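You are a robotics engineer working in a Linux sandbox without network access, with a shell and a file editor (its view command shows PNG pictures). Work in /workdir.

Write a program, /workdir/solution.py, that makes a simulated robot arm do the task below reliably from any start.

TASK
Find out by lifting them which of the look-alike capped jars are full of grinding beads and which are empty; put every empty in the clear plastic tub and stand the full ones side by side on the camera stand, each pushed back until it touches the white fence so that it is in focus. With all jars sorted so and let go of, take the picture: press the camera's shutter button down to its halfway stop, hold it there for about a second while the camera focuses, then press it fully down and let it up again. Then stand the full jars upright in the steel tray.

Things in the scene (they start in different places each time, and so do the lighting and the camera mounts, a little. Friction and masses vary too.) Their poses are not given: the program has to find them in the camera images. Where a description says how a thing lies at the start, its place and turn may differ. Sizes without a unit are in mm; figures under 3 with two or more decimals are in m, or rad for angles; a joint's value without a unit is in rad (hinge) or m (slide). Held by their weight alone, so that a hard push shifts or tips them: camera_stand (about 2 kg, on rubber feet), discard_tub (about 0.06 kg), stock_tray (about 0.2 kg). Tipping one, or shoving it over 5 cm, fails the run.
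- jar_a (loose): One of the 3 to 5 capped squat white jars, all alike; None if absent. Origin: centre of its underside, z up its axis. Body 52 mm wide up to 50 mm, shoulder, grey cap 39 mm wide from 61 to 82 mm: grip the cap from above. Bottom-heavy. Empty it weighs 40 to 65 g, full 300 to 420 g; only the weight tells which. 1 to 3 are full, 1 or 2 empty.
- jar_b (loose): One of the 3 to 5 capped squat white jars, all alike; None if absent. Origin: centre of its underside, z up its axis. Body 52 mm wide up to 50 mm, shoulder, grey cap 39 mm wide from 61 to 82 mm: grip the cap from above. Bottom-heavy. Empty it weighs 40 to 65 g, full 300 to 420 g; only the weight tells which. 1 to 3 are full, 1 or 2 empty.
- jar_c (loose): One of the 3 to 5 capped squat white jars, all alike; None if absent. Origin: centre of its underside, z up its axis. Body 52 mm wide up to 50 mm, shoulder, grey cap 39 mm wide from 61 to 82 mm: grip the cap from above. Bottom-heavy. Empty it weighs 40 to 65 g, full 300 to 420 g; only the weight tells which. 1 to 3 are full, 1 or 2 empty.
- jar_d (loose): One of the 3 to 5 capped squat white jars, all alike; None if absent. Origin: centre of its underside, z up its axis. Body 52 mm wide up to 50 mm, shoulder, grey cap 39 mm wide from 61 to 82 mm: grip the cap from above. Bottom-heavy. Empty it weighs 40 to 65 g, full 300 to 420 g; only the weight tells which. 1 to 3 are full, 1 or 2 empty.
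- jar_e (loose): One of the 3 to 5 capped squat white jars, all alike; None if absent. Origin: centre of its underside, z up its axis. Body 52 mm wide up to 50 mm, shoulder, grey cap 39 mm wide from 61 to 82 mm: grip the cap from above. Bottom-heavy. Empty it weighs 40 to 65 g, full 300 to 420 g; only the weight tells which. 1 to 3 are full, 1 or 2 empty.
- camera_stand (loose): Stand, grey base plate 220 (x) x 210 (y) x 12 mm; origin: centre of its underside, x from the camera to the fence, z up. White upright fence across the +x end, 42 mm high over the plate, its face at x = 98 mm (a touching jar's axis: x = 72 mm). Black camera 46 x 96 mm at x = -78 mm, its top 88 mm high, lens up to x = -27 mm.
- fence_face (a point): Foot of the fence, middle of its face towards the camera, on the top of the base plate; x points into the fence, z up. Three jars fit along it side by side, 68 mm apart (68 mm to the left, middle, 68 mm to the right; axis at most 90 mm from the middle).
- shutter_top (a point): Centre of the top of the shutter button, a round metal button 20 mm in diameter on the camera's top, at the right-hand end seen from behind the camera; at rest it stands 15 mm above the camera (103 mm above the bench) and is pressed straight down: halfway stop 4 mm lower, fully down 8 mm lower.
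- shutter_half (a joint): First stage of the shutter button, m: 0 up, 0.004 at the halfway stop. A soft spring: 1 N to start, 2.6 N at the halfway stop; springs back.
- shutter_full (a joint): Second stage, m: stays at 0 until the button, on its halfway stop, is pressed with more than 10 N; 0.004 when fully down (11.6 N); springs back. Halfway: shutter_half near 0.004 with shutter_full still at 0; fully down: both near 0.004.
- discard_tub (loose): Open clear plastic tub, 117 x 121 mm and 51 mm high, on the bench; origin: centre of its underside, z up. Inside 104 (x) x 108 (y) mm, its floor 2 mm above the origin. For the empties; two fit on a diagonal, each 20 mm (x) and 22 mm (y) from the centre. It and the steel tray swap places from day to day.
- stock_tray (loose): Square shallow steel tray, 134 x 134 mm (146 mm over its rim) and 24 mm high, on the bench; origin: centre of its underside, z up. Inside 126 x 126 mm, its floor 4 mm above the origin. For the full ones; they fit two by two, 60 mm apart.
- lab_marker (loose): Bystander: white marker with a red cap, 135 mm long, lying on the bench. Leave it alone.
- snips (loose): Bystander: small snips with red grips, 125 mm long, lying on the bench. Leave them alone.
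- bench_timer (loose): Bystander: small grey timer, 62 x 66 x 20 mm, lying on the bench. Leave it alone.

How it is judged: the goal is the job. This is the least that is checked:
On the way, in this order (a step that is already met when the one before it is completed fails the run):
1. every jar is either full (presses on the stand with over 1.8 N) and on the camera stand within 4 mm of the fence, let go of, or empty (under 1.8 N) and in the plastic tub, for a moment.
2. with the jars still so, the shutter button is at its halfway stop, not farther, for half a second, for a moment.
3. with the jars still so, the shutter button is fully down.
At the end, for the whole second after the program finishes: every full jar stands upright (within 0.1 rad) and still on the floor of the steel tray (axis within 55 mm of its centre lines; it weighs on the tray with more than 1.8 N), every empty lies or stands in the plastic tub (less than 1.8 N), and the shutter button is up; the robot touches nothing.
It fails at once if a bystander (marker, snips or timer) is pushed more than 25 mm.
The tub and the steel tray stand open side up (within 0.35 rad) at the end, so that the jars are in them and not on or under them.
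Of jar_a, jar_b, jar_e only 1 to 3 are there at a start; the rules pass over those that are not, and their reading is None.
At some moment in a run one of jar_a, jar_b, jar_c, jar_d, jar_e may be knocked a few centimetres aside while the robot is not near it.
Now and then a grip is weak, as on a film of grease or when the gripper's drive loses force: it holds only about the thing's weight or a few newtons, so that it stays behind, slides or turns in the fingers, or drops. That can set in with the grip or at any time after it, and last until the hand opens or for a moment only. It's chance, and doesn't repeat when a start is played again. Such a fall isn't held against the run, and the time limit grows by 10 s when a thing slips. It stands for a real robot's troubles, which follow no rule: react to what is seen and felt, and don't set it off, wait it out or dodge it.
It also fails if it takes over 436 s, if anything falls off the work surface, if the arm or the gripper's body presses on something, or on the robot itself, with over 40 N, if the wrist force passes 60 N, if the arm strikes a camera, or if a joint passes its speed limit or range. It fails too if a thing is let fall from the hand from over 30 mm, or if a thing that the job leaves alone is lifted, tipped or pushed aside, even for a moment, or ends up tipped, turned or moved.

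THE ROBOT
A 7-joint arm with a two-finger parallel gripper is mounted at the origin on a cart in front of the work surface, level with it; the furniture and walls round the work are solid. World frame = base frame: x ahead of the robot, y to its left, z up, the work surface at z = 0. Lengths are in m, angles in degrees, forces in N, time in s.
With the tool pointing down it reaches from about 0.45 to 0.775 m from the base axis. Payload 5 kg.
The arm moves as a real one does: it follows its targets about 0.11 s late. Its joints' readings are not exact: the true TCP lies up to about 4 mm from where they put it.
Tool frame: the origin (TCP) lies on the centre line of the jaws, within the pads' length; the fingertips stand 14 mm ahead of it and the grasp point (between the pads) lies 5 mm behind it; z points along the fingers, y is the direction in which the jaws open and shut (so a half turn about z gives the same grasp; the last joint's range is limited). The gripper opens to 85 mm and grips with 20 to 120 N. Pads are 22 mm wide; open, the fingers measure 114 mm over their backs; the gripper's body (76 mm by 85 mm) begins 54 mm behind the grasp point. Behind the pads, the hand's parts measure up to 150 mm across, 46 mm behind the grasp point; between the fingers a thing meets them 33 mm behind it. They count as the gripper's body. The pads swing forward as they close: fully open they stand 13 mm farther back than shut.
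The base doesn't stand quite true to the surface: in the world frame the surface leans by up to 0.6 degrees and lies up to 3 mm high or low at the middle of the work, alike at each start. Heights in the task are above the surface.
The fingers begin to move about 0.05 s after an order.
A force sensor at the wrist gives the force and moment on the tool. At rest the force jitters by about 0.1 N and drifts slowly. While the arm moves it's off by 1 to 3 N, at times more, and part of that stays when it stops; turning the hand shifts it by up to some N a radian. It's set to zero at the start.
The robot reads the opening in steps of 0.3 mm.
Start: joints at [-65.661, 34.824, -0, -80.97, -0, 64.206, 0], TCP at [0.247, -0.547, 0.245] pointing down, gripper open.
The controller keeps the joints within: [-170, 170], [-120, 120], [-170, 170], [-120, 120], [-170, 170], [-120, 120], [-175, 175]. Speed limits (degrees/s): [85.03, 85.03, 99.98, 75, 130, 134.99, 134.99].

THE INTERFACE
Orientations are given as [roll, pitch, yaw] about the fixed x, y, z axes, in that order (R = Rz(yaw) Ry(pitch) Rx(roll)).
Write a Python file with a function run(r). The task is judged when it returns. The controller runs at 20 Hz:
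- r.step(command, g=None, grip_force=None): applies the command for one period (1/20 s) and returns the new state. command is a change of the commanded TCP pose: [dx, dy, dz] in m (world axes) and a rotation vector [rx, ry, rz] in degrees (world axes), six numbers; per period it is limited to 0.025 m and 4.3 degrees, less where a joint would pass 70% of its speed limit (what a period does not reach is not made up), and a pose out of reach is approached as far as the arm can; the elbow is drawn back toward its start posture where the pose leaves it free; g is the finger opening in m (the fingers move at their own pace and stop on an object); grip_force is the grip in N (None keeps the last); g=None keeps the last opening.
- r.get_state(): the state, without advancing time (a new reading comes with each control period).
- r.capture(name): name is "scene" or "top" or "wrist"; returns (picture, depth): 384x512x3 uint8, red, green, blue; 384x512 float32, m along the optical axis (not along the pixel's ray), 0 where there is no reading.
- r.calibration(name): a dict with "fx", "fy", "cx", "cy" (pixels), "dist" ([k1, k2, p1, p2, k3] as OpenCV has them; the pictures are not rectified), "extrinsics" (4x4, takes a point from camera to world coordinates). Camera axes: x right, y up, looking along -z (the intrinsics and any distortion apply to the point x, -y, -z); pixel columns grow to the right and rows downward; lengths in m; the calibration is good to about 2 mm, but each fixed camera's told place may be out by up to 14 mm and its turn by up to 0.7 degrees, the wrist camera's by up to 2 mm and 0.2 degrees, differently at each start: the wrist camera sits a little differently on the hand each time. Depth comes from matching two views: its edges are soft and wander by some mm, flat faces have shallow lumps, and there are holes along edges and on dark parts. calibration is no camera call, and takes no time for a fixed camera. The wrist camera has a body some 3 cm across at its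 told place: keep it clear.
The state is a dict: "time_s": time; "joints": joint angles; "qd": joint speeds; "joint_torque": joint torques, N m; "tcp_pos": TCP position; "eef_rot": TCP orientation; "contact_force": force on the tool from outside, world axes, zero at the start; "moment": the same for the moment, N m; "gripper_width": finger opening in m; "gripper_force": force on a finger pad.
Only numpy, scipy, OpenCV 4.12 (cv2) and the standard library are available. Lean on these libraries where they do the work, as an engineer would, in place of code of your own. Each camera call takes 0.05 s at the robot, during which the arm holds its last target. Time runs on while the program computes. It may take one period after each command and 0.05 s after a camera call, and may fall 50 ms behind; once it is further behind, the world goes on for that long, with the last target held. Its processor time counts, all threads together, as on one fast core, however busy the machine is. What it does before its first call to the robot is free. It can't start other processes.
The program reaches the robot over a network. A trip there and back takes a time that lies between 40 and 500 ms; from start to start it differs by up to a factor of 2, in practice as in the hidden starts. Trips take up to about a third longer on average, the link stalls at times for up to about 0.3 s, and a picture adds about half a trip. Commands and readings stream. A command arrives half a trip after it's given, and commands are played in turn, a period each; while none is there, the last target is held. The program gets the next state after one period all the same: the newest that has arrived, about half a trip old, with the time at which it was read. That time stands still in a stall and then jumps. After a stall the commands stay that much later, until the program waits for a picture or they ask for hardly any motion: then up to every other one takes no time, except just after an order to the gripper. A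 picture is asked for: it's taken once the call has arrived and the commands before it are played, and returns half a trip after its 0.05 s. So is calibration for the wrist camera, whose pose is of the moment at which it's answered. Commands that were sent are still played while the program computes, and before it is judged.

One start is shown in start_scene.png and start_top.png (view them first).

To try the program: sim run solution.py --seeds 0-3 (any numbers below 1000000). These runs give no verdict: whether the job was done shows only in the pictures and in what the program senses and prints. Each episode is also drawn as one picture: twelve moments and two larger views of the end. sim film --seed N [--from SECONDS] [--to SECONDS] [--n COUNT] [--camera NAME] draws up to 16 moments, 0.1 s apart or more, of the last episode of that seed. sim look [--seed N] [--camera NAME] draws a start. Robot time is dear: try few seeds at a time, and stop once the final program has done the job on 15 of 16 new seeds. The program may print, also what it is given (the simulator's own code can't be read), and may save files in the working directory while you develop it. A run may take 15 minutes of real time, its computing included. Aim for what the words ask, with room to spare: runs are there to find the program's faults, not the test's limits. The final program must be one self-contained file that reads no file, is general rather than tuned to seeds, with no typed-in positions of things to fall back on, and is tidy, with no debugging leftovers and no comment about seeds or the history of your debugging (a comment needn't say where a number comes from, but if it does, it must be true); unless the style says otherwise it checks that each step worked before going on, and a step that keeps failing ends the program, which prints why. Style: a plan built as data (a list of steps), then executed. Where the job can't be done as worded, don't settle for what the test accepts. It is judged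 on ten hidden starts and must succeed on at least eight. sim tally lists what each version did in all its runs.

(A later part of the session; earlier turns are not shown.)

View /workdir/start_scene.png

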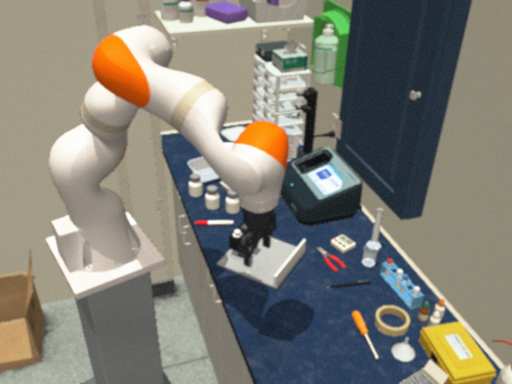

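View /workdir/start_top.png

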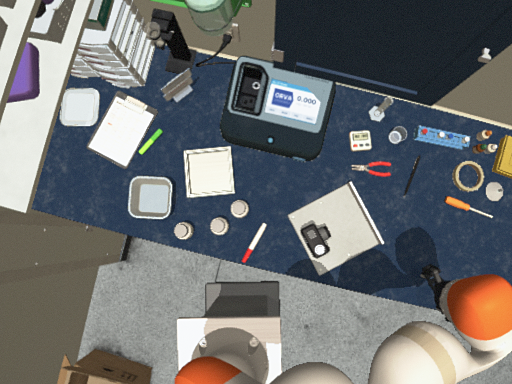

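```bash
cd /workdir; cat > solution.py <<'E'
"""Sort look-alike jars by weight, photograph the full ones, then stow them.

The top camera finds things roughly and the wrist camera measures them. Jars are
weighed with the wrist force sensor, carried low around obstacles, and set down by
touch. The job is a list of steps (make_plan), each repeated until its check holds.

Lengths are in m, angles in degrees, forces in N. A height "h" is above the bench.
"""
from collections import namedtuple
from dataclasses import dataclass
from functools import partial

import cv2
import numpy as np
from scipy import ndimage, sparse
from scipy.optimize import least_squares
from scipy.sparse.csgraph import dijkstra
from scipy.spatial.transform import Rotation

PERIOD = 0.05
UP = np.array([0.0, 0.0, 1.0])

# Hand and arm
FINGERTIP = 0.014           # ahead of the TCP
WRIST_TO_TCP = 0.286
INNER_REACH = 0.425         # nearer to the base than this, the tool has to lean
OUTER_REACH = 0.775
WIDE_OPEN = 0.085
CAP_OPEN = 0.055            # opening with which a cap is approached and let go of
GRIP_FORCE = 25.0           # ample for a full jar, yet it yields if a jar meets something
GRIP_DEPTH = 0.006          # TCP below the top of the cap
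TRAVEL_HEIGHT = 0.16        # TCP height at which the empty hand clears everything
CARRY_CLEARANCE = 0.025     # more than a jar can slide down before it leaves the pads

# Jars
JAR_HEIGHT = 0.082
JAR_RADIUS = 0.026
CAP_RADIUS = 0.0195
JAR_OUTLINE = np.array([(0, 0), (17.5, 0), (19, 2), (19, 24), (24.5, 32), (25.7, 37),
                        (25.7, 82), (0, 82)]) / 1000   # (radius, depth below the top)
UPRIGHT_TILT = 5.0
EMPTY_WEIGHTS = (-0.2, 1.4)
FULL_WEIGHTS = (2.2, 5.2)

# Shutter button
BUTTON_HEIGHT = 0.103
BUTTON_STAGE = 0.004
HALFWAY_FORCES = (3.2, 9.0)     # past the soft spring, short of the second stage
FULL_PRESS_FORCE = 14.0

# Height maps
CELL = 0.004
GRID_ORIGIN = np.array([0.0, -0.8])
GRID_SHAPE = (212, 400)
GRID_XY = GRID_ORIGIN + CELL * (np.moveaxis(np.indices(GRID_SHAPE), 0, -1) + 0.5)
GRID_RADIUS = np.linalg.norm(GRID_XY, axis=-1)
WORK_ZONE = (GRID_RADIUS > 0.36) & (GRID_RADIUS < OUTER_REACH + 0.02)


class StepFailed(Exception):
    """An attempt at a step did not work; the step may be tried again."""


class Dropped(StepFailed):
    """The jar is no longer between the fingers."""


# ---------------------------------------------------------------- geometry

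def turn(degrees):
    c, s = np.cos(np.radians(degrees)), np.sin(np.radians(degrees))
    return np.array([[c, -s], [s, c]])


def azimuth(xy):
    return np.degrees(np.arctan2(xy[1], xy[0]))


def distance(a, b):
    """Horizontal distance."""
    return np.linalg.norm(np.asarray(a)[..., :2] - np.asarray(b)[..., :2], axis=-1)


def box_distance(uv, half, corner=0.0):
    """Signed distance to a centred rectangle with rounded corners."""
    q = np.abs(uv) - (np.asarray(half) - corner)
    return np.linalg.norm(np.maximum(q, 0), axis=-1) + np.minimum(q.max(axis=-1), 0) - corner


def righting(axis):
    """Rotation vector (x and y parts) that brings an axis upright."""
    hinge = np.cross(axis, UP)[:2]
    return hinge / max(np.linalg.norm(hinge), 1e-9) * np.degrees(np.arccos(np.clip(axis[2], -1, 1)))


def thinned(points, count):
    return points[::max(1, len(points) // count)]


def cells(xy):
    """Index into a height map; places outside it go to its border."""
    ij = np.floor((np.asarray(xy)[..., :2] - GRID_ORIGIN) / CELL).astype(int)
    ij = np.clip(ij, 0, np.array(GRID_SHAPE) - 1)
    return ij[..., 0], ij[..., 1]


def footprint(points):
    mask = np.zeros(GRID_SHAPE, bool)
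    mask[cells(points)] = True
    return ndimage.binary_closing(mask)


def grown(grid, radius):
    size = 2 * int(round(radius / CELL)) + 1
    return cv2.dilate(grid.astype(np.float32), cv2.getStructuringElement(cv2.MORPH_ELLIPSE, (size, size)))


def blobs(points, least, most):
    """The groups of points whose footprint has an area between two limits."""
    labels, count = ndimage.label(footprint(points))
    areas = np.bincount(labels.ravel(), minlength=count + 1) * CELL ** 2
    owner = labels[cells(points)]
    return [points[owner == i] for i in range(1, count + 1) if least < areas[i] < most]


# ---------------------------------------------------------------- arm

class Arm:
    """Streams poses [x, y, z, yaw, tilt about x, tilt about y] to the robot."""

    def __init__(self, robot):
        self.robot = robot
        self.state = robot.get_state()
        self.pose = np.array([*self.state["tcp_pos"], self.state["eef_rot"][2], 0.0, 0.0])
        self.rotation = self.measured_rotation()
        self.camera = robot.calibration("wrist")
        self.mount = np.linalg.inv(self.measured_frame()) @ self.camera["extrinsics"]

    @staticmethod
    def rotation_at(pose):
        radius = np.linalg.norm(pose[:2])
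        lean = np.degrees(max(INNER_REACH - radius, 0.0) / WRIST_TO_TCP)
        tilt = pose[4:] + lean * np.array([-pose[1], pose[0]]) / radius
        return (Rotation.from_rotvec([*tilt, 0], degrees=True)
                * Rotation.from_euler("xyz", [180, 0, pose[3]], degrees=True))

    def measured_rotation(self):
        return Rotation.from_euler("xyz", self.state["eef_rot"], degrees=True)

    def measured_frame(self):
        frame = np.eye(4)
        frame[:3, :3] = self.measured_rotation().as_matrix()
        frame[:3, 3] = self.state["tcp_pos"]
        return frame

    def holds_something(self):
        return 0.028 < self.state["gripper_width"] < 0.045

    def send(self, pose, **gripper):
        rotation = self.rotation_at(pose)
        change = (rotation * self.rotation.inv()).as_rotvec(degrees=True)
        self.state = self.robot.step([*(pose[:3] - self.pose[:3]), *change], **gripper)
        self.pose, self.rotation = np.array(pose), rotation

    def hold(self, seconds):
        """Stays put; returns the forces read meanwhile."""
        forces = []
        for _ in range(round(seconds / PERIOD)):
            self.send(self.pose)
            forces.append(self.state["contact_force"])
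        return np.array(forces)

    def settle(self):
        """Waits until the arm has caught up and the state shows it."""
        self.hold(0.3)
        self.robot.calibration("wrist")     # answered only after all commands are played
        self.state = self.robot.get_state()

    def force(self, seconds=0.25):
        return self.hold(seconds).mean(axis=0)

    def follow(self, poses, speed=0.25, watch=None):
        """Runs through the poses with smoothed speed, calling watch each period."""
        poses = np.vstack([self.pose, poses])
        legs = np.diff(poses, axis=0)
        durations = np.max([np.linalg.norm(legs[:, :3], axis=1) / speed, np.abs(legs[:, 3]) / 55,
                            np.linalg.norm(legs[:, 4:], axis=1) / 25], axis=0)
        times = np.concatenate([[0], np.cumsum(durations + 1e-6)])
        ticks = np.arange(-4, np.ceil(times[-1] / PERIOD) + 5) * PERIOD
        samples = np.column_stack([np.interp(ticks, times, column) for column in poses.T])
        for _ in range(2):
            samples = ndimage.uniform_filter1d(samples, 5, axis=0, mode="nearest")
        for pose in samples[1:]:
            self.send(pose)
            if watch:
                watch()

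    def shift(self, offset, speed=0.1, watch=None):
        self.follow([self.pose + [*offset, 0, 0, 0]], speed, watch)

    def rise(self):
        if self.pose[2] < TRAVEL_HEIGHT - 0.005:
            self.shift(UP * (TRAVEL_HEIGHT - self.pose[2]), speed=0.15)

    def travel(self, position, yaw, opening=WIDE_OPEN):
        """Takes the empty hand over everything to a place at or above the travel height."""
        self.rise()
        self.send(self.pose, g=opening)
        self.follow([[*position, yaw, 0, 0]])

    def correct(self):
        """At rest and touching nothing: makes up for what the controller left undone."""
        miss = self.pose[:3] - self.state["tcp_pos"]
        twist = (self.rotation * self.measured_rotation().inv()).as_rotvec(degrees=True)
        if np.linalg.norm(miss) < 0.0015 and np.linalg.norm(twist) < 0.7:
            return False
        count = int(max(np.linalg.norm(miss) / 0.004, np.linalg.norm(twist) / 1.5)) + 1
        for _ in range(count):
            self.state = self.robot.step([*(miss / count), *(twist / count)])
        self.settle()
        return True

    def creep(self, direction, reach, threshold, tare, lead=0.0005):
        """From rest, advances until the opposing force passes the threshold.

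        The target is never more than `lead` ahead of the position read, which bounds
        the contact force whatever the network delay. Returns whether it met something.
        """
        start, origin, sent = self.pose.copy(), self.state["tcp_pos"].copy(), 0.0
        deadline = self.state["time_s"] + 3.0 + 1.5 * reach / lead
        while self.state["time_s"] < deadline:
            if (tare - self.state["contact_force"]) @ direction > threshold:
                return True
            done = (self.state["tcp_pos"] - origin) @ direction
            if done >= reach:
                break
            sent = max(sent, min(sent + lead / 5, done + lead))
            self.send(start + [*(direction * sent), 0, 0, 0])
        return False

    def open(self, width):
        self.send(self.pose, g=width)
        for _ in range(40):
            if self.state["gripper_width"] > width - 0.003:
                return
            self.hold(PERIOD)
        raise StepFailed("the hand does not open")

    def close(self):
        self.send(self.pose, g=0.0, grip_force=GRIP_FORCE)
        self.settle()
        for _ in range(10):
            width = self.state["gripper_width"]
            self.hold(0.15)
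            if abs(self.state["gripper_width"] - width) < 0.0005:
                return


# ---------------------------------------------------------------- pictures

class View:
    """One depth picture as points (x, y, h)."""

    rays = {}

    def __init__(self, picture, depth, camera, extrinsics, tool=None):
        self.camera, self.extrinsics, self.tool = camera, extrinsics, tool
        self.matrix = np.array([[camera["fx"], 0, camera["cx"]], [0, camera["fy"], camera["cy"]], [0, 0, 1]])
        world = (self.pixel_rays(depth.shape) * depth[..., None]) @ extrinsics[:3, :3].T + extrinsics[:3, 3]
        valid = depth > 0
        square = np.ones((3, 3), np.uint8)
        spread = cv2.dilate(depth, square) - cv2.erode(np.where(valid, depth, np.float32(9)), square)
        sound = valid & (spread < 0.04 * depth)     # not smeared across an edge

        blue = picture[..., 2] > 1.3 * picture[..., 0]
        self.plane = self.fit_bench(world[sound & blue & (np.abs(world[..., 2]) < 0.035)])
        levelled = world.copy()
        levelled[..., 2] -= self.bench_z(world)

        if tool is None:
            self.blocked = valid & (levelled[..., 2] > 0.125)
            free = sound
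        else:
            in_tool = (world - tool[:3, 3]) @ tool[:3, :3]
            hand = (valid & (in_tool[..., 2] < FINGERTIP + 0.004)
                    & (np.abs(in_tool[..., 0]) < 0.06) & (np.abs(in_tool[..., 1]) < 0.08))
            self.blocked = cv2.dilate(hand.astype(np.uint8), np.ones((7, 7), np.uint8)) > 0
            free = sound & ~self.blocked
            close = sound & (np.abs(in_tool[..., :2]).max(axis=-1) < 0.05)
            self.by_hand, self.by_hand_in_tool = levelled[close], in_tool[close]
        self.points = levelled[free & (levelled[..., 2] > -0.02)]

    def pixel_rays(self, shape):
        key = self.matrix.tobytes()
        if key not in self.rays:
            pixels = np.indices(shape)[::-1].reshape(2, -1).T.astype(np.float32)
            flat = cv2.undistortPoints(pixels[:, None], self.matrix, self.camera["dist"]).reshape(*shape, 2)
            self.rays[key] = np.dstack([flat[..., 0], -flat[..., 1], -np.ones(shape)])
        return self.rays[key]

    @staticmethod
    def fit_bench(points):
        if len(points) < 1000:
            raise StepFailed("too little of the bench is in view")
        points = thinned(points, 3000)
        design = np.column_stack([points[:, :2], np.ones(len(points))])
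        error = points[:, 2] - np.median(points[:, 2])
        for _ in range(5):
            keep = np.abs(error) < 3.5 * np.median(np.abs(error))
            plane = np.linalg.lstsq(design[keep], points[keep, 2], rcond=None)[0]
            error = points[:, 2] - design @ plane
        return plane

    def bench_z(self, xy):
        return np.asarray(xy)[..., :2] @ self.plane[:2] + self.plane[2]

    def to_world(self, point):
        return point + UP * self.bench_z(point)

    def shows(self, point, radius):
        """Whether a ball round the point is in the picture and not behind the robot."""
        x, y, z = (self.to_world(point) - self.extrinsics[:3, 3]) @ self.extrinsics[:3, :3]
        if -z < 0.05 or np.hypot(x, y) > -z:
            return False
        pixel = cv2.projectPoints(np.array([[x, -y, -z]]), np.zeros(3), np.zeros(3), self.matrix,
                                  self.camera["dist"])[0].ravel()
        size = radius * self.camera["fx"] / -z
        (left, top), (right, bottom) = (pixel - size).astype(int), (pixel + size).astype(int) + 1
        rows, columns = self.blocked.shape
        return (left >= 0 and top >= 0 and right <= columns and bottom <= rows
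                and self.blocked[top:bottom, left:right].mean() < 0.03)

    def between(self, low, high):
        return self.points[(self.points[:, 2] > low) & (self.points[:, 2] < high)]

    def height_map(self):
        """Mean height in each cell, gaps filled, and the cells that have no surface."""
        points = self.between(-0.02, 0.2)
        flat = np.ravel_multi_index(cells(points), GRID_SHAPE)
        count = np.bincount(flat, minlength=GRID_RADIUS.size).reshape(GRID_SHAPE)
        total = np.bincount(flat, points[:, 2], GRID_RADIUS.size).reshape(GRID_SHAPE)
        nearest = ndimage.distance_transform_edt(count == 0, return_distances=False, return_indices=True)
        heights = (total / np.maximum(count, 1))[tuple(nearest)].astype(np.float32)
        return heights, ~ndimage.binary_closing(count > 0, iterations=4)


# ---------------------------------------------------------------- things

@dataclass(eq=False)
class Jar:
    top: np.ndarray             # centre of the top of the cap
    axis: np.ndarray            # from the bottom to the cap
    home: object = None         # the fixture in which it was seen properly placed

    @property
    def tilt(self):
        return np.degrees(np.arccos(np.clip(self.axis[2], -1, 1)))

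    def along(self, depth):
        return self.top - depth * self.axis

    @property
    def middle(self):
        return self.top if self.tilt < UPRIGHT_TILT else self.along(JAR_HEIGHT / 2)

    def surface_distance(self, points):
        offset = self.top - points
        depth = offset @ self.axis
        profile = np.column_stack([np.linalg.norm(offset - np.outer(depth, self.axis), axis=1), depth])
        starts, edges = JAR_OUTLINE[:-1], np.diff(JAR_OUTLINE, axis=0)
        relative = profile[:, None] - starts
        share = np.clip((relative * edges).sum(axis=-1) / (edges ** 2).sum(axis=-1), 0, 1)
        return np.linalg.norm(relative - share[..., None] * edges, axis=-1).min(axis=1)

    def fitted(self, points):
        """The jar near this one that fits the points best, and the share of them on it."""
        points = thinned(points, 500)
        across = np.linalg.svd(self.axis[None])[2][1:]

        def moved(p):
            axis = self.axis + p[3:] @ across / 0.04
            return Jar(self.top + p[:3], axis / np.linalg.norm(axis))

        best = np.zeros(5)
        for scale in (0.003, 0.001):
            best = least_squares(lambda p: moved(p).surface_distance(points), best, loss="cauchy",
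                                 f_scale=scale, x_scale=0.002, ftol=1e-4, max_nfev=25).x
        jar = moved(best)
        return jar, np.mean(jar.surface_distance(points) < 0.0025)

    def draw(self, heights):
        for depth, radius in ((0, CAP_RADIUS), (0.014, CAP_RADIUS), (0.028, JAR_RADIUS),
                              (0.055, JAR_RADIUS), (JAR_HEIGHT, JAR_RADIUS)):
            centre = self.along(depth)
            disc = distance(GRID_XY, centre) < radius
            heights[disc] = np.maximum(heights[disc], centre[2] + radius * np.sin(np.radians(self.tilt)))


class Fixture:
    """Something jars are put on or in, located by the top of its rim or fence."""

    name = floor = rim_height = half_size = slots = slot_tolerance = symmetry = None

    def __init__(self, heights):
        """Finds the fixture in a height map by matching its shape at all turns."""
        span = np.ceil(np.hypot(*self.half_size) / CELL) + 3
        window = CELL * np.moveaxis(np.mgrid[-span:span + 1, -span:span + 1], 0, -1)
        padded = np.pad(np.minimum(heights, 0.12), int(span))
        best = np.inf
        for yaw in np.arange(0.0, self.symmetry, 5.0):
            uv = window @ turn(yaw)
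            shape = ndimage.gaussian_filter(self.shape(uv), 0.8).astype(np.float32)
            mask = (box_distance(uv, self.half_size) < 0.004).astype(np.float32)
            error = cv2.matchTemplate(padded, shape, cv2.TM_SQDIFF, mask=mask) / mask.sum()
            error[~WORK_ZONE] = np.inf
            cell = np.unravel_index(np.argmin(error), GRID_SHAPE)
            if error[cell] < best:
                best, self.xy, self.yaw = error[cell], GRID_XY[cell].copy(), yaw
        if best > 0.015 ** 2:
            raise StepFailed(f"the {self.name} is not to be seen")

    def shape(self, uv):
        """Height at places given in the fixture's own frame."""
        raise NotImplementedError

    def rim_distance(self, uv):
        raise NotImplementedError

    def local(self, points):
        return (np.asarray(points)[..., :2] - self.xy) @ turn(self.yaw)

    def world(self, uv):
        return self.xy + np.asarray(uv) @ turn(self.yaw).T

    def covers(self, points, margin=0.0):
        return box_distance(self.local(points), self.half_size) < margin

    def outline(self):
        corners = self.world(np.array([(1, 1), (1, -1), (-1, -1), (-1, 1)]) * self.half_size)
        return np.column_stack([corners, np.full(4, self.rim_height)])

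    def refine(self, view, jars):
        """Fits the pose to as much of the rim as the view shows; returns the misfit."""
        points = view.between(self.rim_height - 0.003, self.rim_height + 0.004)
        points = points[np.abs(self.rim_distance(self.local(points))) < 0.02]
        for jar in jars:
            points = points[jar.surface_distance(points) > 0.005]
        if footprint(points).sum() * CELL < 0.15:
            return np.inf
        uv = self.local(thinned(points, 600))

        def misfit(p):
            return np.concatenate([self.rim_distance((uv - p[:2]) @ turn(p[2] * 600)), p])

        fit = least_squares(misfit, np.zeros(3), loss="cauchy", f_scale=0.005, x_scale=0.002, ftol=1e-5)
        self.xy, self.yaw = self.world(fit.x[:2]), self.yaw + fit.x[2] * 600
        return fit.cost

    def holds(self, jar):
        """Whether the jar stands on the floor at one of the slots."""
        miss = np.abs(self.local(jar.top) - self.slots) / self.slot_tolerance
        return bool(jar.tilt < UPRIGHT_TILT and abs(jar.top[2] - JAR_HEIGHT - self.floor) < 0.004
                    and np.linalg.norm(miss, axis=1).min() < 1)


class Stand(Fixture):
    name, floor, rim_height, half_size, symmetry = "stand", 0.012, 0.054, (0.110, 0.105), 360
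    slots = np.array([(0.072, -0.068), (0.072, 0.0), (0.072, 0.068)])
    slot_tolerance = (0.0025, 0.012)
    button = np.array([-0.078, -0.028])

    def shape(self, uv):
        boxes = (((-0.078, 0), (0.025, 0.048), 0.088), ((-0.041, 0), (0.014, 0.026), 0.078),
                 ((0.102, 0), (0.004, 0.105), self.rim_height), ((0, 0), self.half_size, self.floor))
        return np.select([distance(uv, self.button) < 0.01]
                         + [box_distance(uv - centre, half) < 0 for centre, half, _ in boxes],
                         [BUTTON_HEIGHT] + [height for _, _, height in boxes])

    def rim_distance(self, uv):
        return np.hypot(uv[..., 0] - 0.1018, np.maximum(np.abs(uv[..., 1]) - 0.105, 0))

    @property
    def toward_fence(self):
        return np.array([*turn(self.yaw)[:, 0], 0.0])

    def find_button(self, view):
        points = view.between(BUTTON_HEIGHT - 0.005, BUTTON_HEIGHT + 0.005)
        points = points[distance(points, self.world(self.button)) < 0.04]
        found = blobs(points, 150e-6, 800e-6)
        if len(found) != 1:
            raise StepFailed("the shutter button is not to be seen at its height")
        centre = found[0].mean(axis=0)
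        centre[2] = np.median(found[0][distance(found[0], centre) < 0.007, 2])
        return centre


class Tub(Fixture):
    name, floor, rim_height, half_size, symmetry = "tub", 0.002, 0.051, (0.063, 0.066), 90
    slots = np.array([(1, 1), (-1, -1), (1, -1), (-1, 1)]) * (0.0195, 0.0215)
    slot_tolerance = 0.007

    def shape(self, uv):
        return np.interp(self.rim_distance(uv), [-0.015, -0.003, 0.003, 0.004],
                         [self.floor, self.rim_height, self.rim_height, 0])

    def rim_distance(self, uv):
        return box_distance(uv, (0.0595, 0.0622), 0.026)

    def contains(self, jar):
        """Whether the jar is down inside, however it lies."""
        centre = jar.along(JAR_HEIGHT / 2)
        return bool(self.covers(centre, -0.022) and centre[2] < self.rim_height)


class Tray(Fixture):
    name, floor, rim_height, half_size, symmetry = "tray", 0.004, 0.024, (0.073, 0.073), 90
    slots = np.array([(1, 1), (-1, -1), (1, -1), (-1, 1)]) * 0.0305
    slot_tolerance = 0.009

    def shape(self, uv):
        return np.interp(self.rim_distance(uv), [-0.006, -0.005, 0.005, 0.006],
                         [self.floor, self.rim_height, self.rim_height, 0])

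    def rim_distance(self, uv):
        return box_distance(uv, (0.068, 0.068))


class Scene:
    """What is known to be on the bench, kept up to date from the views."""

    def __init__(self, top_view):
        heights, self.void = top_view.height_map()
        self.stand, self.tub, self.tray = self.fixtures = Stand(heights), Tub(heights), Tray(heights)
        self.rough_places = [fixture.xy.copy() for fixture in self.fixtures]
        self.jars = [Jar(cap, UP) for cap in self.caps(top_view)]
        self.count = len(self.jars)
        self.clutter = ndimage.median_filter(heights, 3)
        self.clutter[self.clutter < 0.008] = 0
        for fixture in self.fixtures:
            self.clutter[fixture.covers(GRID_XY, 0.012)] = 0
        for jar in self.jars:
            self.clutter[distance(GRID_XY, jar.top) < JAR_RADIUS + 0.02] = 0

    def register_top_camera(self):
        """Once the fixtures are measured: the top camera's error, taken out of its maps."""
        error = np.mean([f.xy - rough for f, rough in zip(self.fixtures, self.rough_places)], axis=0)
        self.clutter = ndimage.shift(self.clutter, error / CELL, order=0)
        self.void = ndimage.shift(self.void, error / CELL, order=0, cval=True)
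        return error

    def caps(self, view):
        """Centres of the cap-sized patches at a cap's height."""
        points = view.between(0.070, 0.2)
        uv = self.stand.local(points)
        on_camera = box_distance(uv - (-0.064, 0), (0.037, 0.048)) < 0.008
        centres = []
        for patch in blobs(points[~on_camera], 650e-6, 2300e-6):
            height = np.percentile(patch[:, 2], 80)
            centre = np.array([*patch[patch[:, 2] > height - 0.006, :2].mean(axis=0), height])
            if (0.075 < height < 0.107 and WORK_ZONE[cells(centre)]
                    and np.percentile(distance(patch, centre), 95) < 0.034):
                centres.append(centre)
        return centres

    def standing_jars(self, view):
        jars, points = [], view.between(0.028, 0.115)
        for cap in self.caps(view):
            jar, share = Jar(cap, UP).fitted(points[distance(points, cap) < JAR_RADIUS + 0.002])
            if share > 0.7:
                jars.append(jar)
        return jars

    def fallen_jars(self, view, standing):
        """Jars that explain what is left of the view when all else is taken away."""
        points = view.between(0.030, 0.11)
        points = points[WORK_ZONE[cells(points)] & (grown(self.clutter, 0.016)[cells(points)] < 0.025)]
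        fixed = np.max([fixture.shape(fixture.local(GRID_XY)) for fixture in self.fixtures], axis=0)
        points = points[points[:, 2] > grown(fixed, 0.008)[cells(points)] + 0.005]
        for jar in standing:
            points = points[distance(points, jar.middle) > JAR_RADIUS + 0.008]
        jars = []
        for patch in blobs(points, 1400e-6, 6500e-6):
            centre = patch.mean(axis=0) - UP * 0.018
            if not view.shows(centre, 0.045):
                continue
            length = np.linalg.svd(patch - patch.mean(axis=0), full_matrices=False)[2][0]
            axes = [sign * length + UP * rise for sign in (1, -1) for rise in (0.0, 1.0)]
            guesses = [Jar(centre + axis * JAR_HEIGHT / 2, axis) for axis in axes / np.linalg.norm(axes, axis=1)[:, None]]
            jar, share = max((guess.fitted(patch) for guess in guesses), key=lambda fit: fit[1])
            if share > 0.75:
                jars.append(jar)
        return jars

    def merge(self, view, seen):
        """Puts the jars seen in place of those that this view would have shown."""
        self.jars = seen + [old for old in self.jars
                            if not view.shows(old.middle, 0.024 if old.tilt < UPRIGHT_TILT else 0.05)
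                            and all(distance(old.middle, new.middle) > 0.04 for new in seen)]

    def update(self, view):
        """Takes in a wrist view made with the hand empty."""
        standing = self.standing_jars(view)
        for fixture in self.fixtures:
            fixture.refine(view, standing)
        seen = [jar for jar in standing if view.shows(jar.top, CAP_RADIUS)] + self.fallen_jars(view, standing)
        for jar in seen:
            jar.home = next((fixture for fixture in self.fixtures if fixture.holds(jar)), None)
            if jar.tilt > UPRIGHT_TILT and self.tub.contains(jar):
                jar.home = self.tub
        self.merge(view, seen)

    def update_roughly(self, top_view, hand):
        """Takes in a top view: notices standing jars that are not where they were."""
        caps = [cap for cap in self.caps(top_view) if top_view.shows(cap, 0.03) and distance(cap, hand) > 0.05]
        moved = [Jar(cap, UP) for cap in caps if all(distance(cap, jar.top) > 0.014 for jar in self.jars)]
        gone = [jar for jar in self.jars if jar.tilt < UPRIGHT_TILT and top_view.shows(jar.top, 0.035)
                and all(distance(cap, jar.top) > 0.014 for cap in caps)]
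        for jar in gone:
            jar.home = None
        self.jars = moved + [jar for jar in self.jars if not (moved and jar in gone)]

    def floor_at(self, xy):
        return max([0.0] + [fixture.floor for fixture in self.fixtures if fixture.covers(xy)])

    def obstacles(self, without=None):
        heights = self.clutter.copy()
        for fixture in self.fixtures:
            heights = np.maximum(heights, fixture.shape(fixture.local(GRID_XY)))
        for jar in self.jars:
            if jar is not without:
                jar.draw(heights)
        return heights

    def room_at(self, xy):
        return min([np.inf] + [distance(xy, jar.middle) for jar in self.jars])

    def free_slot(self, fixture, source):
        """Index of the slot to fill next, or None if all are taken."""
        places = fixture.world(fixture.slots)
        room = np.array([self.room_at(place) for place in places])
        free = np.flatnonzero(room > 2 * JAR_RADIUS - 0.002)
        if len(free) == 0:
            fallen = any(jar.home is fixture and jar.tilt > UPRIGHT_TILT for jar in self.jars)
            return int(np.argmax(room)) if fallen else None
        return free[0] if fixture is self.stand else free[np.argmax(distance(places[free], source))]

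    def slot_place(self, fixture, slot):
        """Where a slot is, moved a little if a neighbour crowds it."""
        place = fixture.world(fixture.slots[slot])
        for jar in self.jars:
            gap = distance(place, jar.middle)
            place = place + (place - jar.middle[:2]) / gap * np.clip(2 * JAR_RADIUS + 0.004 - gap, 0, 0.005)
        return place


# ---------------------------------------------------------------- motion planning

def roomy_yaw(obstacles, tcp, preferred):
    """The turn of the hand at this TCP (x, y, h) that keeps it clear of the obstacles."""
    above_tips = obstacles - (tcp[2] - FINGERTIP)
    near = (distance(GRID_XY, tcp) < 0.13) & (above_tips > -0.004)
    offsets, heights = GRID_XY[near] - tcp[:2], above_tips[near]
    parts = (((0, 0), (0.013, CAP_OPEN / 2 + 0.016), -0.004),    # centre, half size, lowest point
             ((0, 0), (0.022, 0.065), 0.024),
             ((0, 0), (0.040, 0.075), 0.060),
             ((0.077, 0.015), (0.02, 0.02), 0.115))

    def merit(yaw):
        uv = offsets @ turn(yaw)
        room = min(box_distance(uv[heights > low] - centre, half).min(initial=0.014) for centre, half, low in parts)
        return room - 4e-5 * abs(yaw - preferred)

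    return max(azimuth(tcp) + np.arange(-90, 91, 7.5), key=merit)


def carry_route(obstacles, void, start, goal):
    """Points (x, y, h) for a jar's underside: low, round tall things and off the bench's edge."""
    needed = grown(obstacles, JAR_RADIUS + 0.008)
    cost = (1 + 150 * needed + 80 * grown(obstacles, JAR_RADIUS + 0.024) + 10 * grown(void, 0.06)
            + 5 * (GRID_RADIUS < INNER_REACH))[::2, ::2]
    index = np.arange(cost.size).reshape(cost.shape)
    inner = index[2:-2, 2:-2].ravel()
    moves = np.array([(0, 1), (1, 0), (1, 1), (1, -1), (1, 2), (2, 1), (1, -2), (2, -1)])
    sources = np.tile(inner, len(moves))
    targets = sources + np.repeat(moves @ (cost.shape[1], 1), len(inner))
    weights = (cost.flat[sources] + cost.flat[targets]) * np.repeat(np.linalg.norm(moves, axis=1), len(inner))
    graph = sparse.csr_matrix((weights, (sources, targets)), shape=(cost.size, cost.size))
    first, last = (index[i // 2, j // 2] for i, j in (cells(start), cells(goal)))
    toward_goal = dijkstra(graph, directed=False, indices=last, return_predecessors=True)[1]
    nodes = [first]
    while nodes[-1] != last:
        nodes.append(toward_goal[nodes[-1]])
    corners = np.vstack([start[:2], GRID_XY[::2, ::2].reshape(-1, 2)[nodes[1:-1]], goal[:2]])

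    lengths = np.concatenate([[0], np.cumsum(distance(corners[1:], corners[:-1]))])
    along = np.linspace(0, lengths[-1], int(lengths[-1] / CELL) + 2)
    path = np.column_stack([np.interp(along, lengths, column) for column in corners.T])
    path = np.vstack([start[:2], ndimage.gaussian_filter1d(path, 3, axis=0, mode="nearest")[1:-1], goal[:2]])
    ramps = needed[cells(path)] - 0.8 * np.maximum(np.abs(along - along[:, None]) - 0.012, 0)
    return np.column_stack([path, ramps.max(axis=1) + CARRY_CLEARANCE])


# ---------------------------------------------------------------- the job

class Job:
    """The actions and checks from which the plan is built."""

    def __init__(self, robot):
        self.robot = robot
        self.arm = Arm(robot)
        self.top_camera = robot.calibration("top")
        self.top_extrinsics = np.array(self.top_camera["extrinsics"])
        self.scene = self.view = None
        self.surveyed = self.photographed = False

    def say(self, text):
        print(f"{self.arm.state['time_s']:6.1f} s  {text}")

    # Looking

    def top_view(self):
        return View(*self.robot.capture("top"), self.top_camera, self.top_extrinsics)

    def wrist_view(self):
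        self.arm.hold(0.3)
        picture, depth = self.robot.capture("wrist")
        self.arm.state = self.robot.get_state()
        tool = self.arm.measured_frame()
        self.view = View(picture, depth, self.arm.camera, tool @ self.arm.mount, tool)
        return self.view

    def look_from(self, position, yaw):
        self.arm.travel(position, yaw)
        self.scene.update(self.wrist_view())
        self.arm.correct()

    def frame(self, points, yaw=None):
        """Moves to where the wrist camera has all the points in view, ahead of the fingers."""
        points = np.asarray(points)
        yaw = azimuth(points.mean(axis=0)) if yaw is None else yaw
        uv = points[:, :2] @ turn(yaw)
        side = (uv[:, 1].min() + uv[:, 1].max()) / 2
        forward, left, behind = self.arm.mount[:3, 3] * (1, -1, -1)
        for z in np.arange(TRAVEL_HEIGHT + 0.03, 0.41, 0.01):
            drop = z + behind - points[:, 2]
            ahead = (uv[:, 0] - 0.14 * drop).max()
            if (ahead - uv[:, 0] < 0.5 * drop).all() and (np.abs(uv[:, 1] - side) < 0.55 * drop).all():
                break
        self.arm.travel([*(turn(yaw) @ (ahead - forward, side - left)), z], yaw)
        return self.wrist_view()

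    def look_at(self, points, yaw=None):
        self.scene.update(self.frame(points, yaw))

    def look_at_stand(self):
        stand = self.scene.stand
        marks = [(-0.095, -0.03, BUTTON_HEIGHT), (0.11, -0.11, 0.054), (0.11, 0.11, 0.054), (0.10, 0.0, 0.094)]
        points = np.array([(*stand.world(mark[:2]), mark[2]) for mark in marks])
        outward = azimuth(stand.xy)
        self.look_at(points, outward + np.clip((stand.yaw - outward + 180) % 360 - 180, -60, 60))

    def look_at_containers(self):
        scene = self.scene
        loose = [jar.top + (dx, 0, 0) for jar in scene.jars if not scene.stand.covers(jar.middle)
                 for dx in (-JAR_RADIUS, JAR_RADIUS)]
        self.look_at(np.vstack([scene.tub.outline(), scene.tray.outline(), *loose]))

    def look_round(self, xy, radius=0.12):
        self.look_at([(xy[0] + dx, xy[1] + dy, 0.05) for dx in (-radius, radius) for dy in (-radius, radius)])

    def find_missing_jars(self):
        """Sweeps the bench until all jars are accounted for."""
        scene = self.scene
        bearings = [azimuth(fixture.xy) for fixture in scene.fixtures]
        sweep = [turn(bearing) @ (radius, 0) for radius in (0.52, 0.62)
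                 for bearing in np.linspace(min(bearings) - 10, max(bearings) + 10, 3)]
        for look in [self.look_at_containers, self.look_at_stand] + [partial(self.look_round, xy) for xy in sweep]:
            if len(scene.jars) >= scene.count:
                return
            look()
        if len(scene.jars) < scene.count:
            raise StepFailed("a jar is nowhere to be seen")

    def survey(self):
        scene = self.scene = Scene(self.top_view())
        self.look_at_stand()
        stand = scene.stand
        sideways = stand.local(stand.find_button(self.view))[1] - stand.button[1]
        stand.xy = stand.world((0, sideways))
        self.look_at_containers()
        misfit, pose = scene.tub.refine(self.view, scene.jars), (scene.tub.xy, scene.tub.yaw)
        scene.tub.yaw += 90     # the tub is not quite square
        if scene.tub.refine(self.view, scene.jars) > misfit:
            scene.tub.xy, scene.tub.yaw = pose
        self.top_extrinsics[:2, 3] += scene.register_top_camera()
        scene.count = max(scene.count, len(scene.jars))
        if not 3 <= scene.count <= 5:
            raise StepFailed(f"{scene.count} jars seen, 3 to 5 expected")
        self.say(f"{scene.count} jars")
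        self.surveyed = True

    def jar_in_hand(self):
        """Looks at the jar between the fingers and returns its pose."""
        view = self.wrist_view()
        x, y, z = view.by_hand_in_tool.T
        on_cap = (np.hypot(x, y) < 0.012) & (z > -0.025) & (z < FINGERTIP + 0.01)
        if not self.arm.holds_something() or on_cap.sum() < 200:
            raise Dropped("the jar is not in the hand")
        cap = np.median(z[on_cap])
        on_jar = (z > cap - 0.01) & (z < cap + 0.07) & ((np.abs(y) < 0.013) | (z > FINGERTIP + 0.008))
        guess = Jar(view.by_hand[on_cap].mean(axis=0), -view.tool[:3, 2])
        return guess.fitted(view.by_hand[on_jar & (np.hypot(x, y) < 0.036)])[0]

    # Handling

    def watch_grip(self):
        if not self.arm.holds_something():
            raise Dropped("the jar slipped out of the hand")

    def approach(self, jar):
        """Hovers over the jar and measures it afresh; returns it as now seen."""
        scene = self.scene
        for _ in range(3):
            yaw = roomy_yaw(scene.obstacles(without=jar), jar.top - UP * GRIP_DEPTH, azimuth(jar.top))
            last = jar.middle
            self.look_from([*last[:2], TRAVEL_HEIGHT + max(jar.top[2] - JAR_HEIGHT, 0)], yaw)
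            seen = [other for other in scene.jars if self.view.shows(other.middle, CAP_RADIUS)]
            jar = min(seen, key=lambda other: distance(other.middle, last), default=None)
            if jar is None or distance(jar.middle, last) > 0.05:
                self.look_round(last)
                return None
            if distance(jar.middle, last) < 0.015:
                return jar
        raise StepFailed("the jar does not stay where it was seen")

    def lift(self, jar):
        """Grips the jar by its cap and lifts it; returns its weight."""
        arm, scene = self.arm, self.scene
        axis = jar.axis if jar.tilt > UPRIGHT_TILT else UP
        at_fence = scene.stand.covers(jar.top) and scene.stand.local(jar.top)[0] > 0.064
        away = -scene.stand.toward_fence if at_fence else np.zeros(3)
        grip = jar.top - axis * GRIP_DEPTH + away * 0.0015
        yaw = roomy_yaw(scene.obstacles(without=jar), grip, arm.pose[3])
        pose = np.array([*self.view.to_world(grip), yaw, *-righting(axis)])
        arm.send(arm.pose, g=CAP_OPEN)
        arm.follow([pose + [*(axis * 0.045), 0, 0, 0]], speed=0.15)
        arm.follow([pose], speed=0.08)
        arm.settle()
        tare = arm.force(0.4)
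        arm.close()
        scene.jars.remove(jar)
        self.watch_grip()
        arm.shift(UP * CARRY_CLEARANCE + away * 0.012, speed=0.06)
        arm.settle()
        return (tare - arm.force(0.4))[2]

    def carry(self, held, goal, yaw=None):
        """Takes the held jar to hover over the goal."""
        arm, scene = self.arm, self.scene
        obstacles = scene.obstacles()
        underside = self.view.to_world(held.along(JAR_HEIGHT))
        hang = np.linalg.norm(arm.pose[:3] - underside)
        route = carry_route(obstacles, scene.void, arm.pose[:2], goal)
        if yaw is None:
            tcp = np.array([*goal, scene.floor_at(goal) + hang])
            yaw = roomy_yaw(obstacles, tcp, azimuth(goal) + arm.pose[3] - azimuth(arm.pose))
        poses = np.zeros((len(route), 6))
        poses[:, :2] = route[:, :2]
        poses[:, 2] = route[:, 2] + self.view.bench_z(route) + hang
        poses[:, 3] = np.linspace(arm.pose[3], yaw, len(route))
        poses[0, 2] = max(poses[0, 2], arm.pose[2])
        if poses[0, 2] > arm.pose[2] + 0.003 or arm.pose[4:].any():
            arm.follow(poses[:1], 0.12, self.watch_grip)
        arm.follow(poses, 0.15, self.watch_grip)

    def set_down(self, held, place, floor, push=None):
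        """Lowers the held jar to a place, pushes it on until it touches if asked, and lets go."""
        arm = self.arm
        tilt = righting(held.axis) if held.tilt > 2.0 else np.zeros(2)
        underside = self.view.to_world(held.along(JAR_HEIGHT)) - self.view.tool[:3, 3]
        underside = Rotation.from_rotvec([*tilt, 0], degrees=True).apply(underside)
        hover = self.view.to_world(np.array([*place, floor + 0.0015])) - underside
        if push is not None:
            hover -= push * 0.002
        pose = np.array([*hover, arm.pose[3], *(arm.pose[4:] + tilt)])
        above = pose.copy()
        above[2] = max(arm.pose[2], pose[2])
        if push is not None:
            above[:3] -= push * 0.004
        arm.follow([above], 0.08, self.watch_grip)
        arm.follow([pose], 0.08, self.watch_grip)
        arm.settle()
        tare = arm.force(0.2)
        if push is not None:
            if not arm.creep(push, 0.007, 2.5, tare):
                self.say("the fence was not felt")
            arm.settle()
            tare = arm.force(0.15)
        if not arm.creep(-UP, 0.005, 2.5, tare):
            self.say("the floor was not felt")
        self.let_go()

    def let_go(self):
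        self.arm.open(CAP_OPEN)
        self.arm.rise()

    def deliver(self, held, fixture):
        """Takes the held jar to a free slot; returns where that is, or None if there is none."""
        scene, arm = self.scene, self.arm
        scene.update_roughly(self.top_view(), arm.pose)
        slot = scene.free_slot(fixture, arm.pose)
        if slot is None:
            return None
        goal, yaw = scene.slot_place(fixture, slot), None
        if fixture is scene.stand:
            # Stop short of the fence, with the jaws square to it so that a pad does the pushing.
            goal = goal - fixture.toward_fence[:2] * 0.014
            yaw = azimuth(goal) + (fixture.yaw - azimuth(goal)) % 180 - 90
        self.carry(held, goal, yaw)
        held = self.jar_in_hand()
        if arm.correct():
            held = self.jar_in_hand()
        fixture.refine(self.view, scene.jars + [held])
        place = scene.slot_place(fixture, slot)
        self.set_down(held, place, fixture.floor, fixture.toward_fence if fixture is scene.stand else None)
        return place

    def transfer(self, jar, full_home):
        """Weighs a jar and takes it where it belongs, or puts it back if in doubt."""
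        scene, arm = self.scene, self.arm
        try:
            weight = self.lift(jar)
            held = self.jar_in_hand()
            slide = arm.pose[2] + GRIP_DEPTH - self.view.to_world(held.top)[2]
            full = FULL_WEIGHTS[0] < weight < FULL_WEIGHTS[1]
            home = full_home if full else scene.tub
            trouble = place = None
            if slide > 0.006:
                trouble = f"the jar slid {slide * 1000:.0f} mm in the fingers"
            elif not full and not EMPTY_WEIGHTS[0] < weight < EMPTY_WEIGHTS[1]:
                trouble = f"a weight of {weight:.2f} N is neither full nor empty"
            else:
                self.say(f"{weight:.2f} N: {'full' if full else 'empty'}, to the {home.name}")
                place = self.deliver(held, home)
                if place is None:
                    trouble = f"the {home.name} has no free place"
            if trouble:
                place = held.along(JAR_HEIGHT)[:2]
                self.set_down(held, place, scene.floor_at(place))
        except Dropped:
            place = arm.state["tcp_pos"][:2]
            self.let_go()
            self.look_round(place)
            raise
        self.look_from([*place, TRAVEL_HEIGHT + 0.03], arm.pose[3])
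        if trouble:
            raise StepFailed(trouble)

    # Steps and their checks

    def astray(self, full_home):
        """The jars that are not yet where they belong."""
        return [jar for jar in self.scene.jars if jar.home not in (full_home, self.scene.tub)]

    def placed(self, full_home):
        return len(self.scene.jars) - len(self.astray(full_home))

    def has_placed(self, full_home, count):
        return self.placed(full_home) >= count

    def place_next(self, full_home):
        """Moves one jar: first any that blocks a slot, else the one nearest the full jars' place."""
        scene = self.scene
        self.find_missing_jars()
        jar = min(self.astray(full_home), default=None, key=lambda jar: (
            not (full_home.covers(jar.middle) or scene.tub.covers(jar.middle)),
            distance(jar.middle, full_home.xy)))
        jar = jar and self.approach(jar)
        if jar in self.astray(full_home):
            self.transfer(jar, full_home)

    def confirm(self, full_home):
        """Looks at all jars again and puts right any that has been disturbed."""
        for _ in range(self.scene.count):
            self.look_at_containers()
            if full_home is self.scene.stand:
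                self.look_at_stand()
            if self.has_placed(full_home, self.scene.count):
                return
            self.place_next(full_home)
        raise StepFailed("the jars do not stay in their places")

    def press_shutter(self):
        arm, stand = self.arm, self.scene.stand
        yaw = arm.pose[3]
        self.look_from([*stand.world(stand.button), TRAVEL_HEIGHT + 0.02], yaw)
        button = self.view.to_world(stand.find_button(self.view))
        arm.send(arm.pose, g=0.0, grip_force=GRIP_FORCE)
        arm.follow([[*(button + UP * (FINGERTIP + 0.004)), yaw, 0, 0]], speed=0.06)
        arm.settle()
        try:
            self.work_button(arm.force(0.5))
        finally:
            arm.shift(UP * 0.015, speed=0.03)
            arm.rise()

    def work_button(self, tare):
        """From just above the button: halfway, hold, fully down."""
        arm = self.arm

        def load():
            arm.settle()
            return (arm.force(0.1) - tare)[2]

        if not arm.creep(-UP, 0.009, 0.8, tare, lead=0.0006):
            raise StepFailed("the shutter button was not felt")
        touched = arm.state["tcp_pos"][2]
        arm.shift(UP * (touched - BUTTON_STAGE + 0.001 - arm.pose[2]), speed=0.005)

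        # The arm is so stiff that the halfway stop's range of force spans about 0.25 mm.
        for _ in range(30):
            force = load()
            if force > HALFWAY_FORCES[1]:
                raise StepFailed("the shutter button went past its halfway stop")
            if force > HALFWAY_FORCES[0] + 0.6:
                break
            arm.send(arm.pose - [0, 0, 0.0001, 0, 0, 0])
        forces = ndimage.uniform_filter1d((arm.hold(0.6) - tare)[:, 2], 3)
        if forces.min() < HALFWAY_FORCES[0] or forces.max() > HALFWAY_FORCES[1]:
            raise StepFailed(f"halfway was not held ({forces.min():.1f} to {forces.max():.1f} N)")
        halfway = arm.state["tcp_pos"][2]
        self.say(f"shutter halfway: {(touched - halfway) * 1000:.1f} mm, {forces.min():.1f} to {forces.max():.1f} N")

        arm.shift(-UP * (BUTTON_STAGE - 0.0004), speed=0.008)
        arm.settle()
        bottomed = arm.creep(-UP, 0.003, FULL_PRESS_FORCE, tare, lead=0.0004)
        stroke = halfway - arm.state["tcp_pos"][2]
        if not bottomed or stroke < BUTTON_STAGE - 0.001:
            raise StepFailed("the shutter button did not go fully down")
        self.say(f"shutter down: {stroke * 1000:.1f} mm more, {(arm.force(0.15) - tare)[2]:.1f} N")

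    def take_picture(self):
        scene = self.scene
        self.confirm(scene.stand)
        self.press_shutter()
        self.look_at_stand()
        scene.stand.find_button(self.view)      # it must be up again
        if not self.has_placed(scene.stand, scene.count):
            raise StepFailed("a jar moved while the picture was taken")
        self.photographed = True


Step = namedtuple("Step", "name action done tries")


def make_plan(job):
    """The steps after the survey. One without a check of its own fails by raising StepFailed."""
    scene = job.scene

    def moves(verb, full_home):
        return [Step(f"{verb}: {count} of {scene.count} in place", partial(job.place_next, full_home),
                     partial(job.has_placed, full_home, count), 6) for count in range(1, scene.count + 1)]

    return [*moves("sort", scene.stand),
            Step("take the picture", job.take_picture, None, 4),
            *moves("stow", scene.tray),
            Step("check the tray and the tub", partial(job.confirm, scene.tray), None, 3)]


def execute(job, plan):
    """Runs the steps in turn; returns False at the first that keeps failing."""
    for step in plan:
        if step.done and step.done():
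            continue
        for _ in range(step.tries):
            try:
                step.action()
                if step.done and not step.done():
                    raise StepFailed("the jars are not yet seen in place")
            except StepFailed as failure:
                reason = failure
                job.say(f"{step.name}: {reason}")
                if not (step.done and step.done()):
                    continue
            job.say(f"{step.name}: done")
            break
        else:
            job.say(f"giving up at '{step.name}' after {step.tries} tries: {reason}")
            return False
    return True


def run(r):
    job = Job(r)
    if execute(job, [Step("survey the bench", job.survey, None, 2)]) and execute(job, make_plan(job)):
        job.say("job done")
E
cat > off.py <<'E'
import pickle,time,numpy as np,cv2
import solution as S
from scipy.spatial.transform import Rotation as R
np.set_printoptions(precision=4,suppress=True,linewidth=200)
d=pickle.load(open('d/p0_0.pkl','rb'));(im,de),cal=d['top']
t=time.process_time();v=S.View(im,de,cal,cal['extrinsics']);sc=S.Scene(v);print('t',time.process_time()-t)
def show():
    print('  ',[(f.name,f.xy,round(f.yaw,1)) for f in sc.fixtures]);print('  ',[(j.top,round(j.tilt,1)) for j in sc.jars])
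show()
log,caps=pickle.load(open('d/p1.pkl','rb'))
for n,((im,de),cal,s) in caps.items():
    T=np.eye(4);T[:3,:3]=R.from_euler('xyz',s['eef_rot'],degrees=True).as_matrix();T[:3,3]=s['tcp_pos']
    t=time.process_time();v=S.View(im,de,cal,cal['extrinsics'],T);t1=time.process_time()
    if n[:2] in('cl','up'):
        class J(S.Job):
            def __init__(s):pass
            def wrist_view(s):return v
        j=J();j.arm=type('A',(),{'holds_something':lambda s:True})();h=j.jar_in_hand();print(n,v.to_world(h.top)-s['tcp_pos'],h.axis,time.process_time()-t1);continue
    sc.update(v);print(n,t1-t,time.process_time()-t1);show()
    if n=='button':print(sc.stand.local(sc.stand.find_button(v)))
    if n=='wide':print(sc.register_top_camera())
t=time.process_time();j=sc.jars[0];j=min(sc.jars,key=lambda j:j.top[0]);o=sc.obstacles(j);print(time.process_time()-t)
rt=S.carry_route(o,sc.void,j.top,sc.stand.world((.058,-.068)));print(time.process_time()-t,rt[::6,2])
im=cv2.applyColorMap((np.clip(o/.12,0,1)*255).astype(np.uint8),cv2.COLORMAP_TURBO);im[sc.void]//=3;im[S.cells(rt)]=255
cv2.imwrite('m.png',cv2.resize(im[::-1,::-1],None,fx=4,fy=4,interpolation=0))
E
OMP_NUM_THREADS=1 python3 off.py
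```

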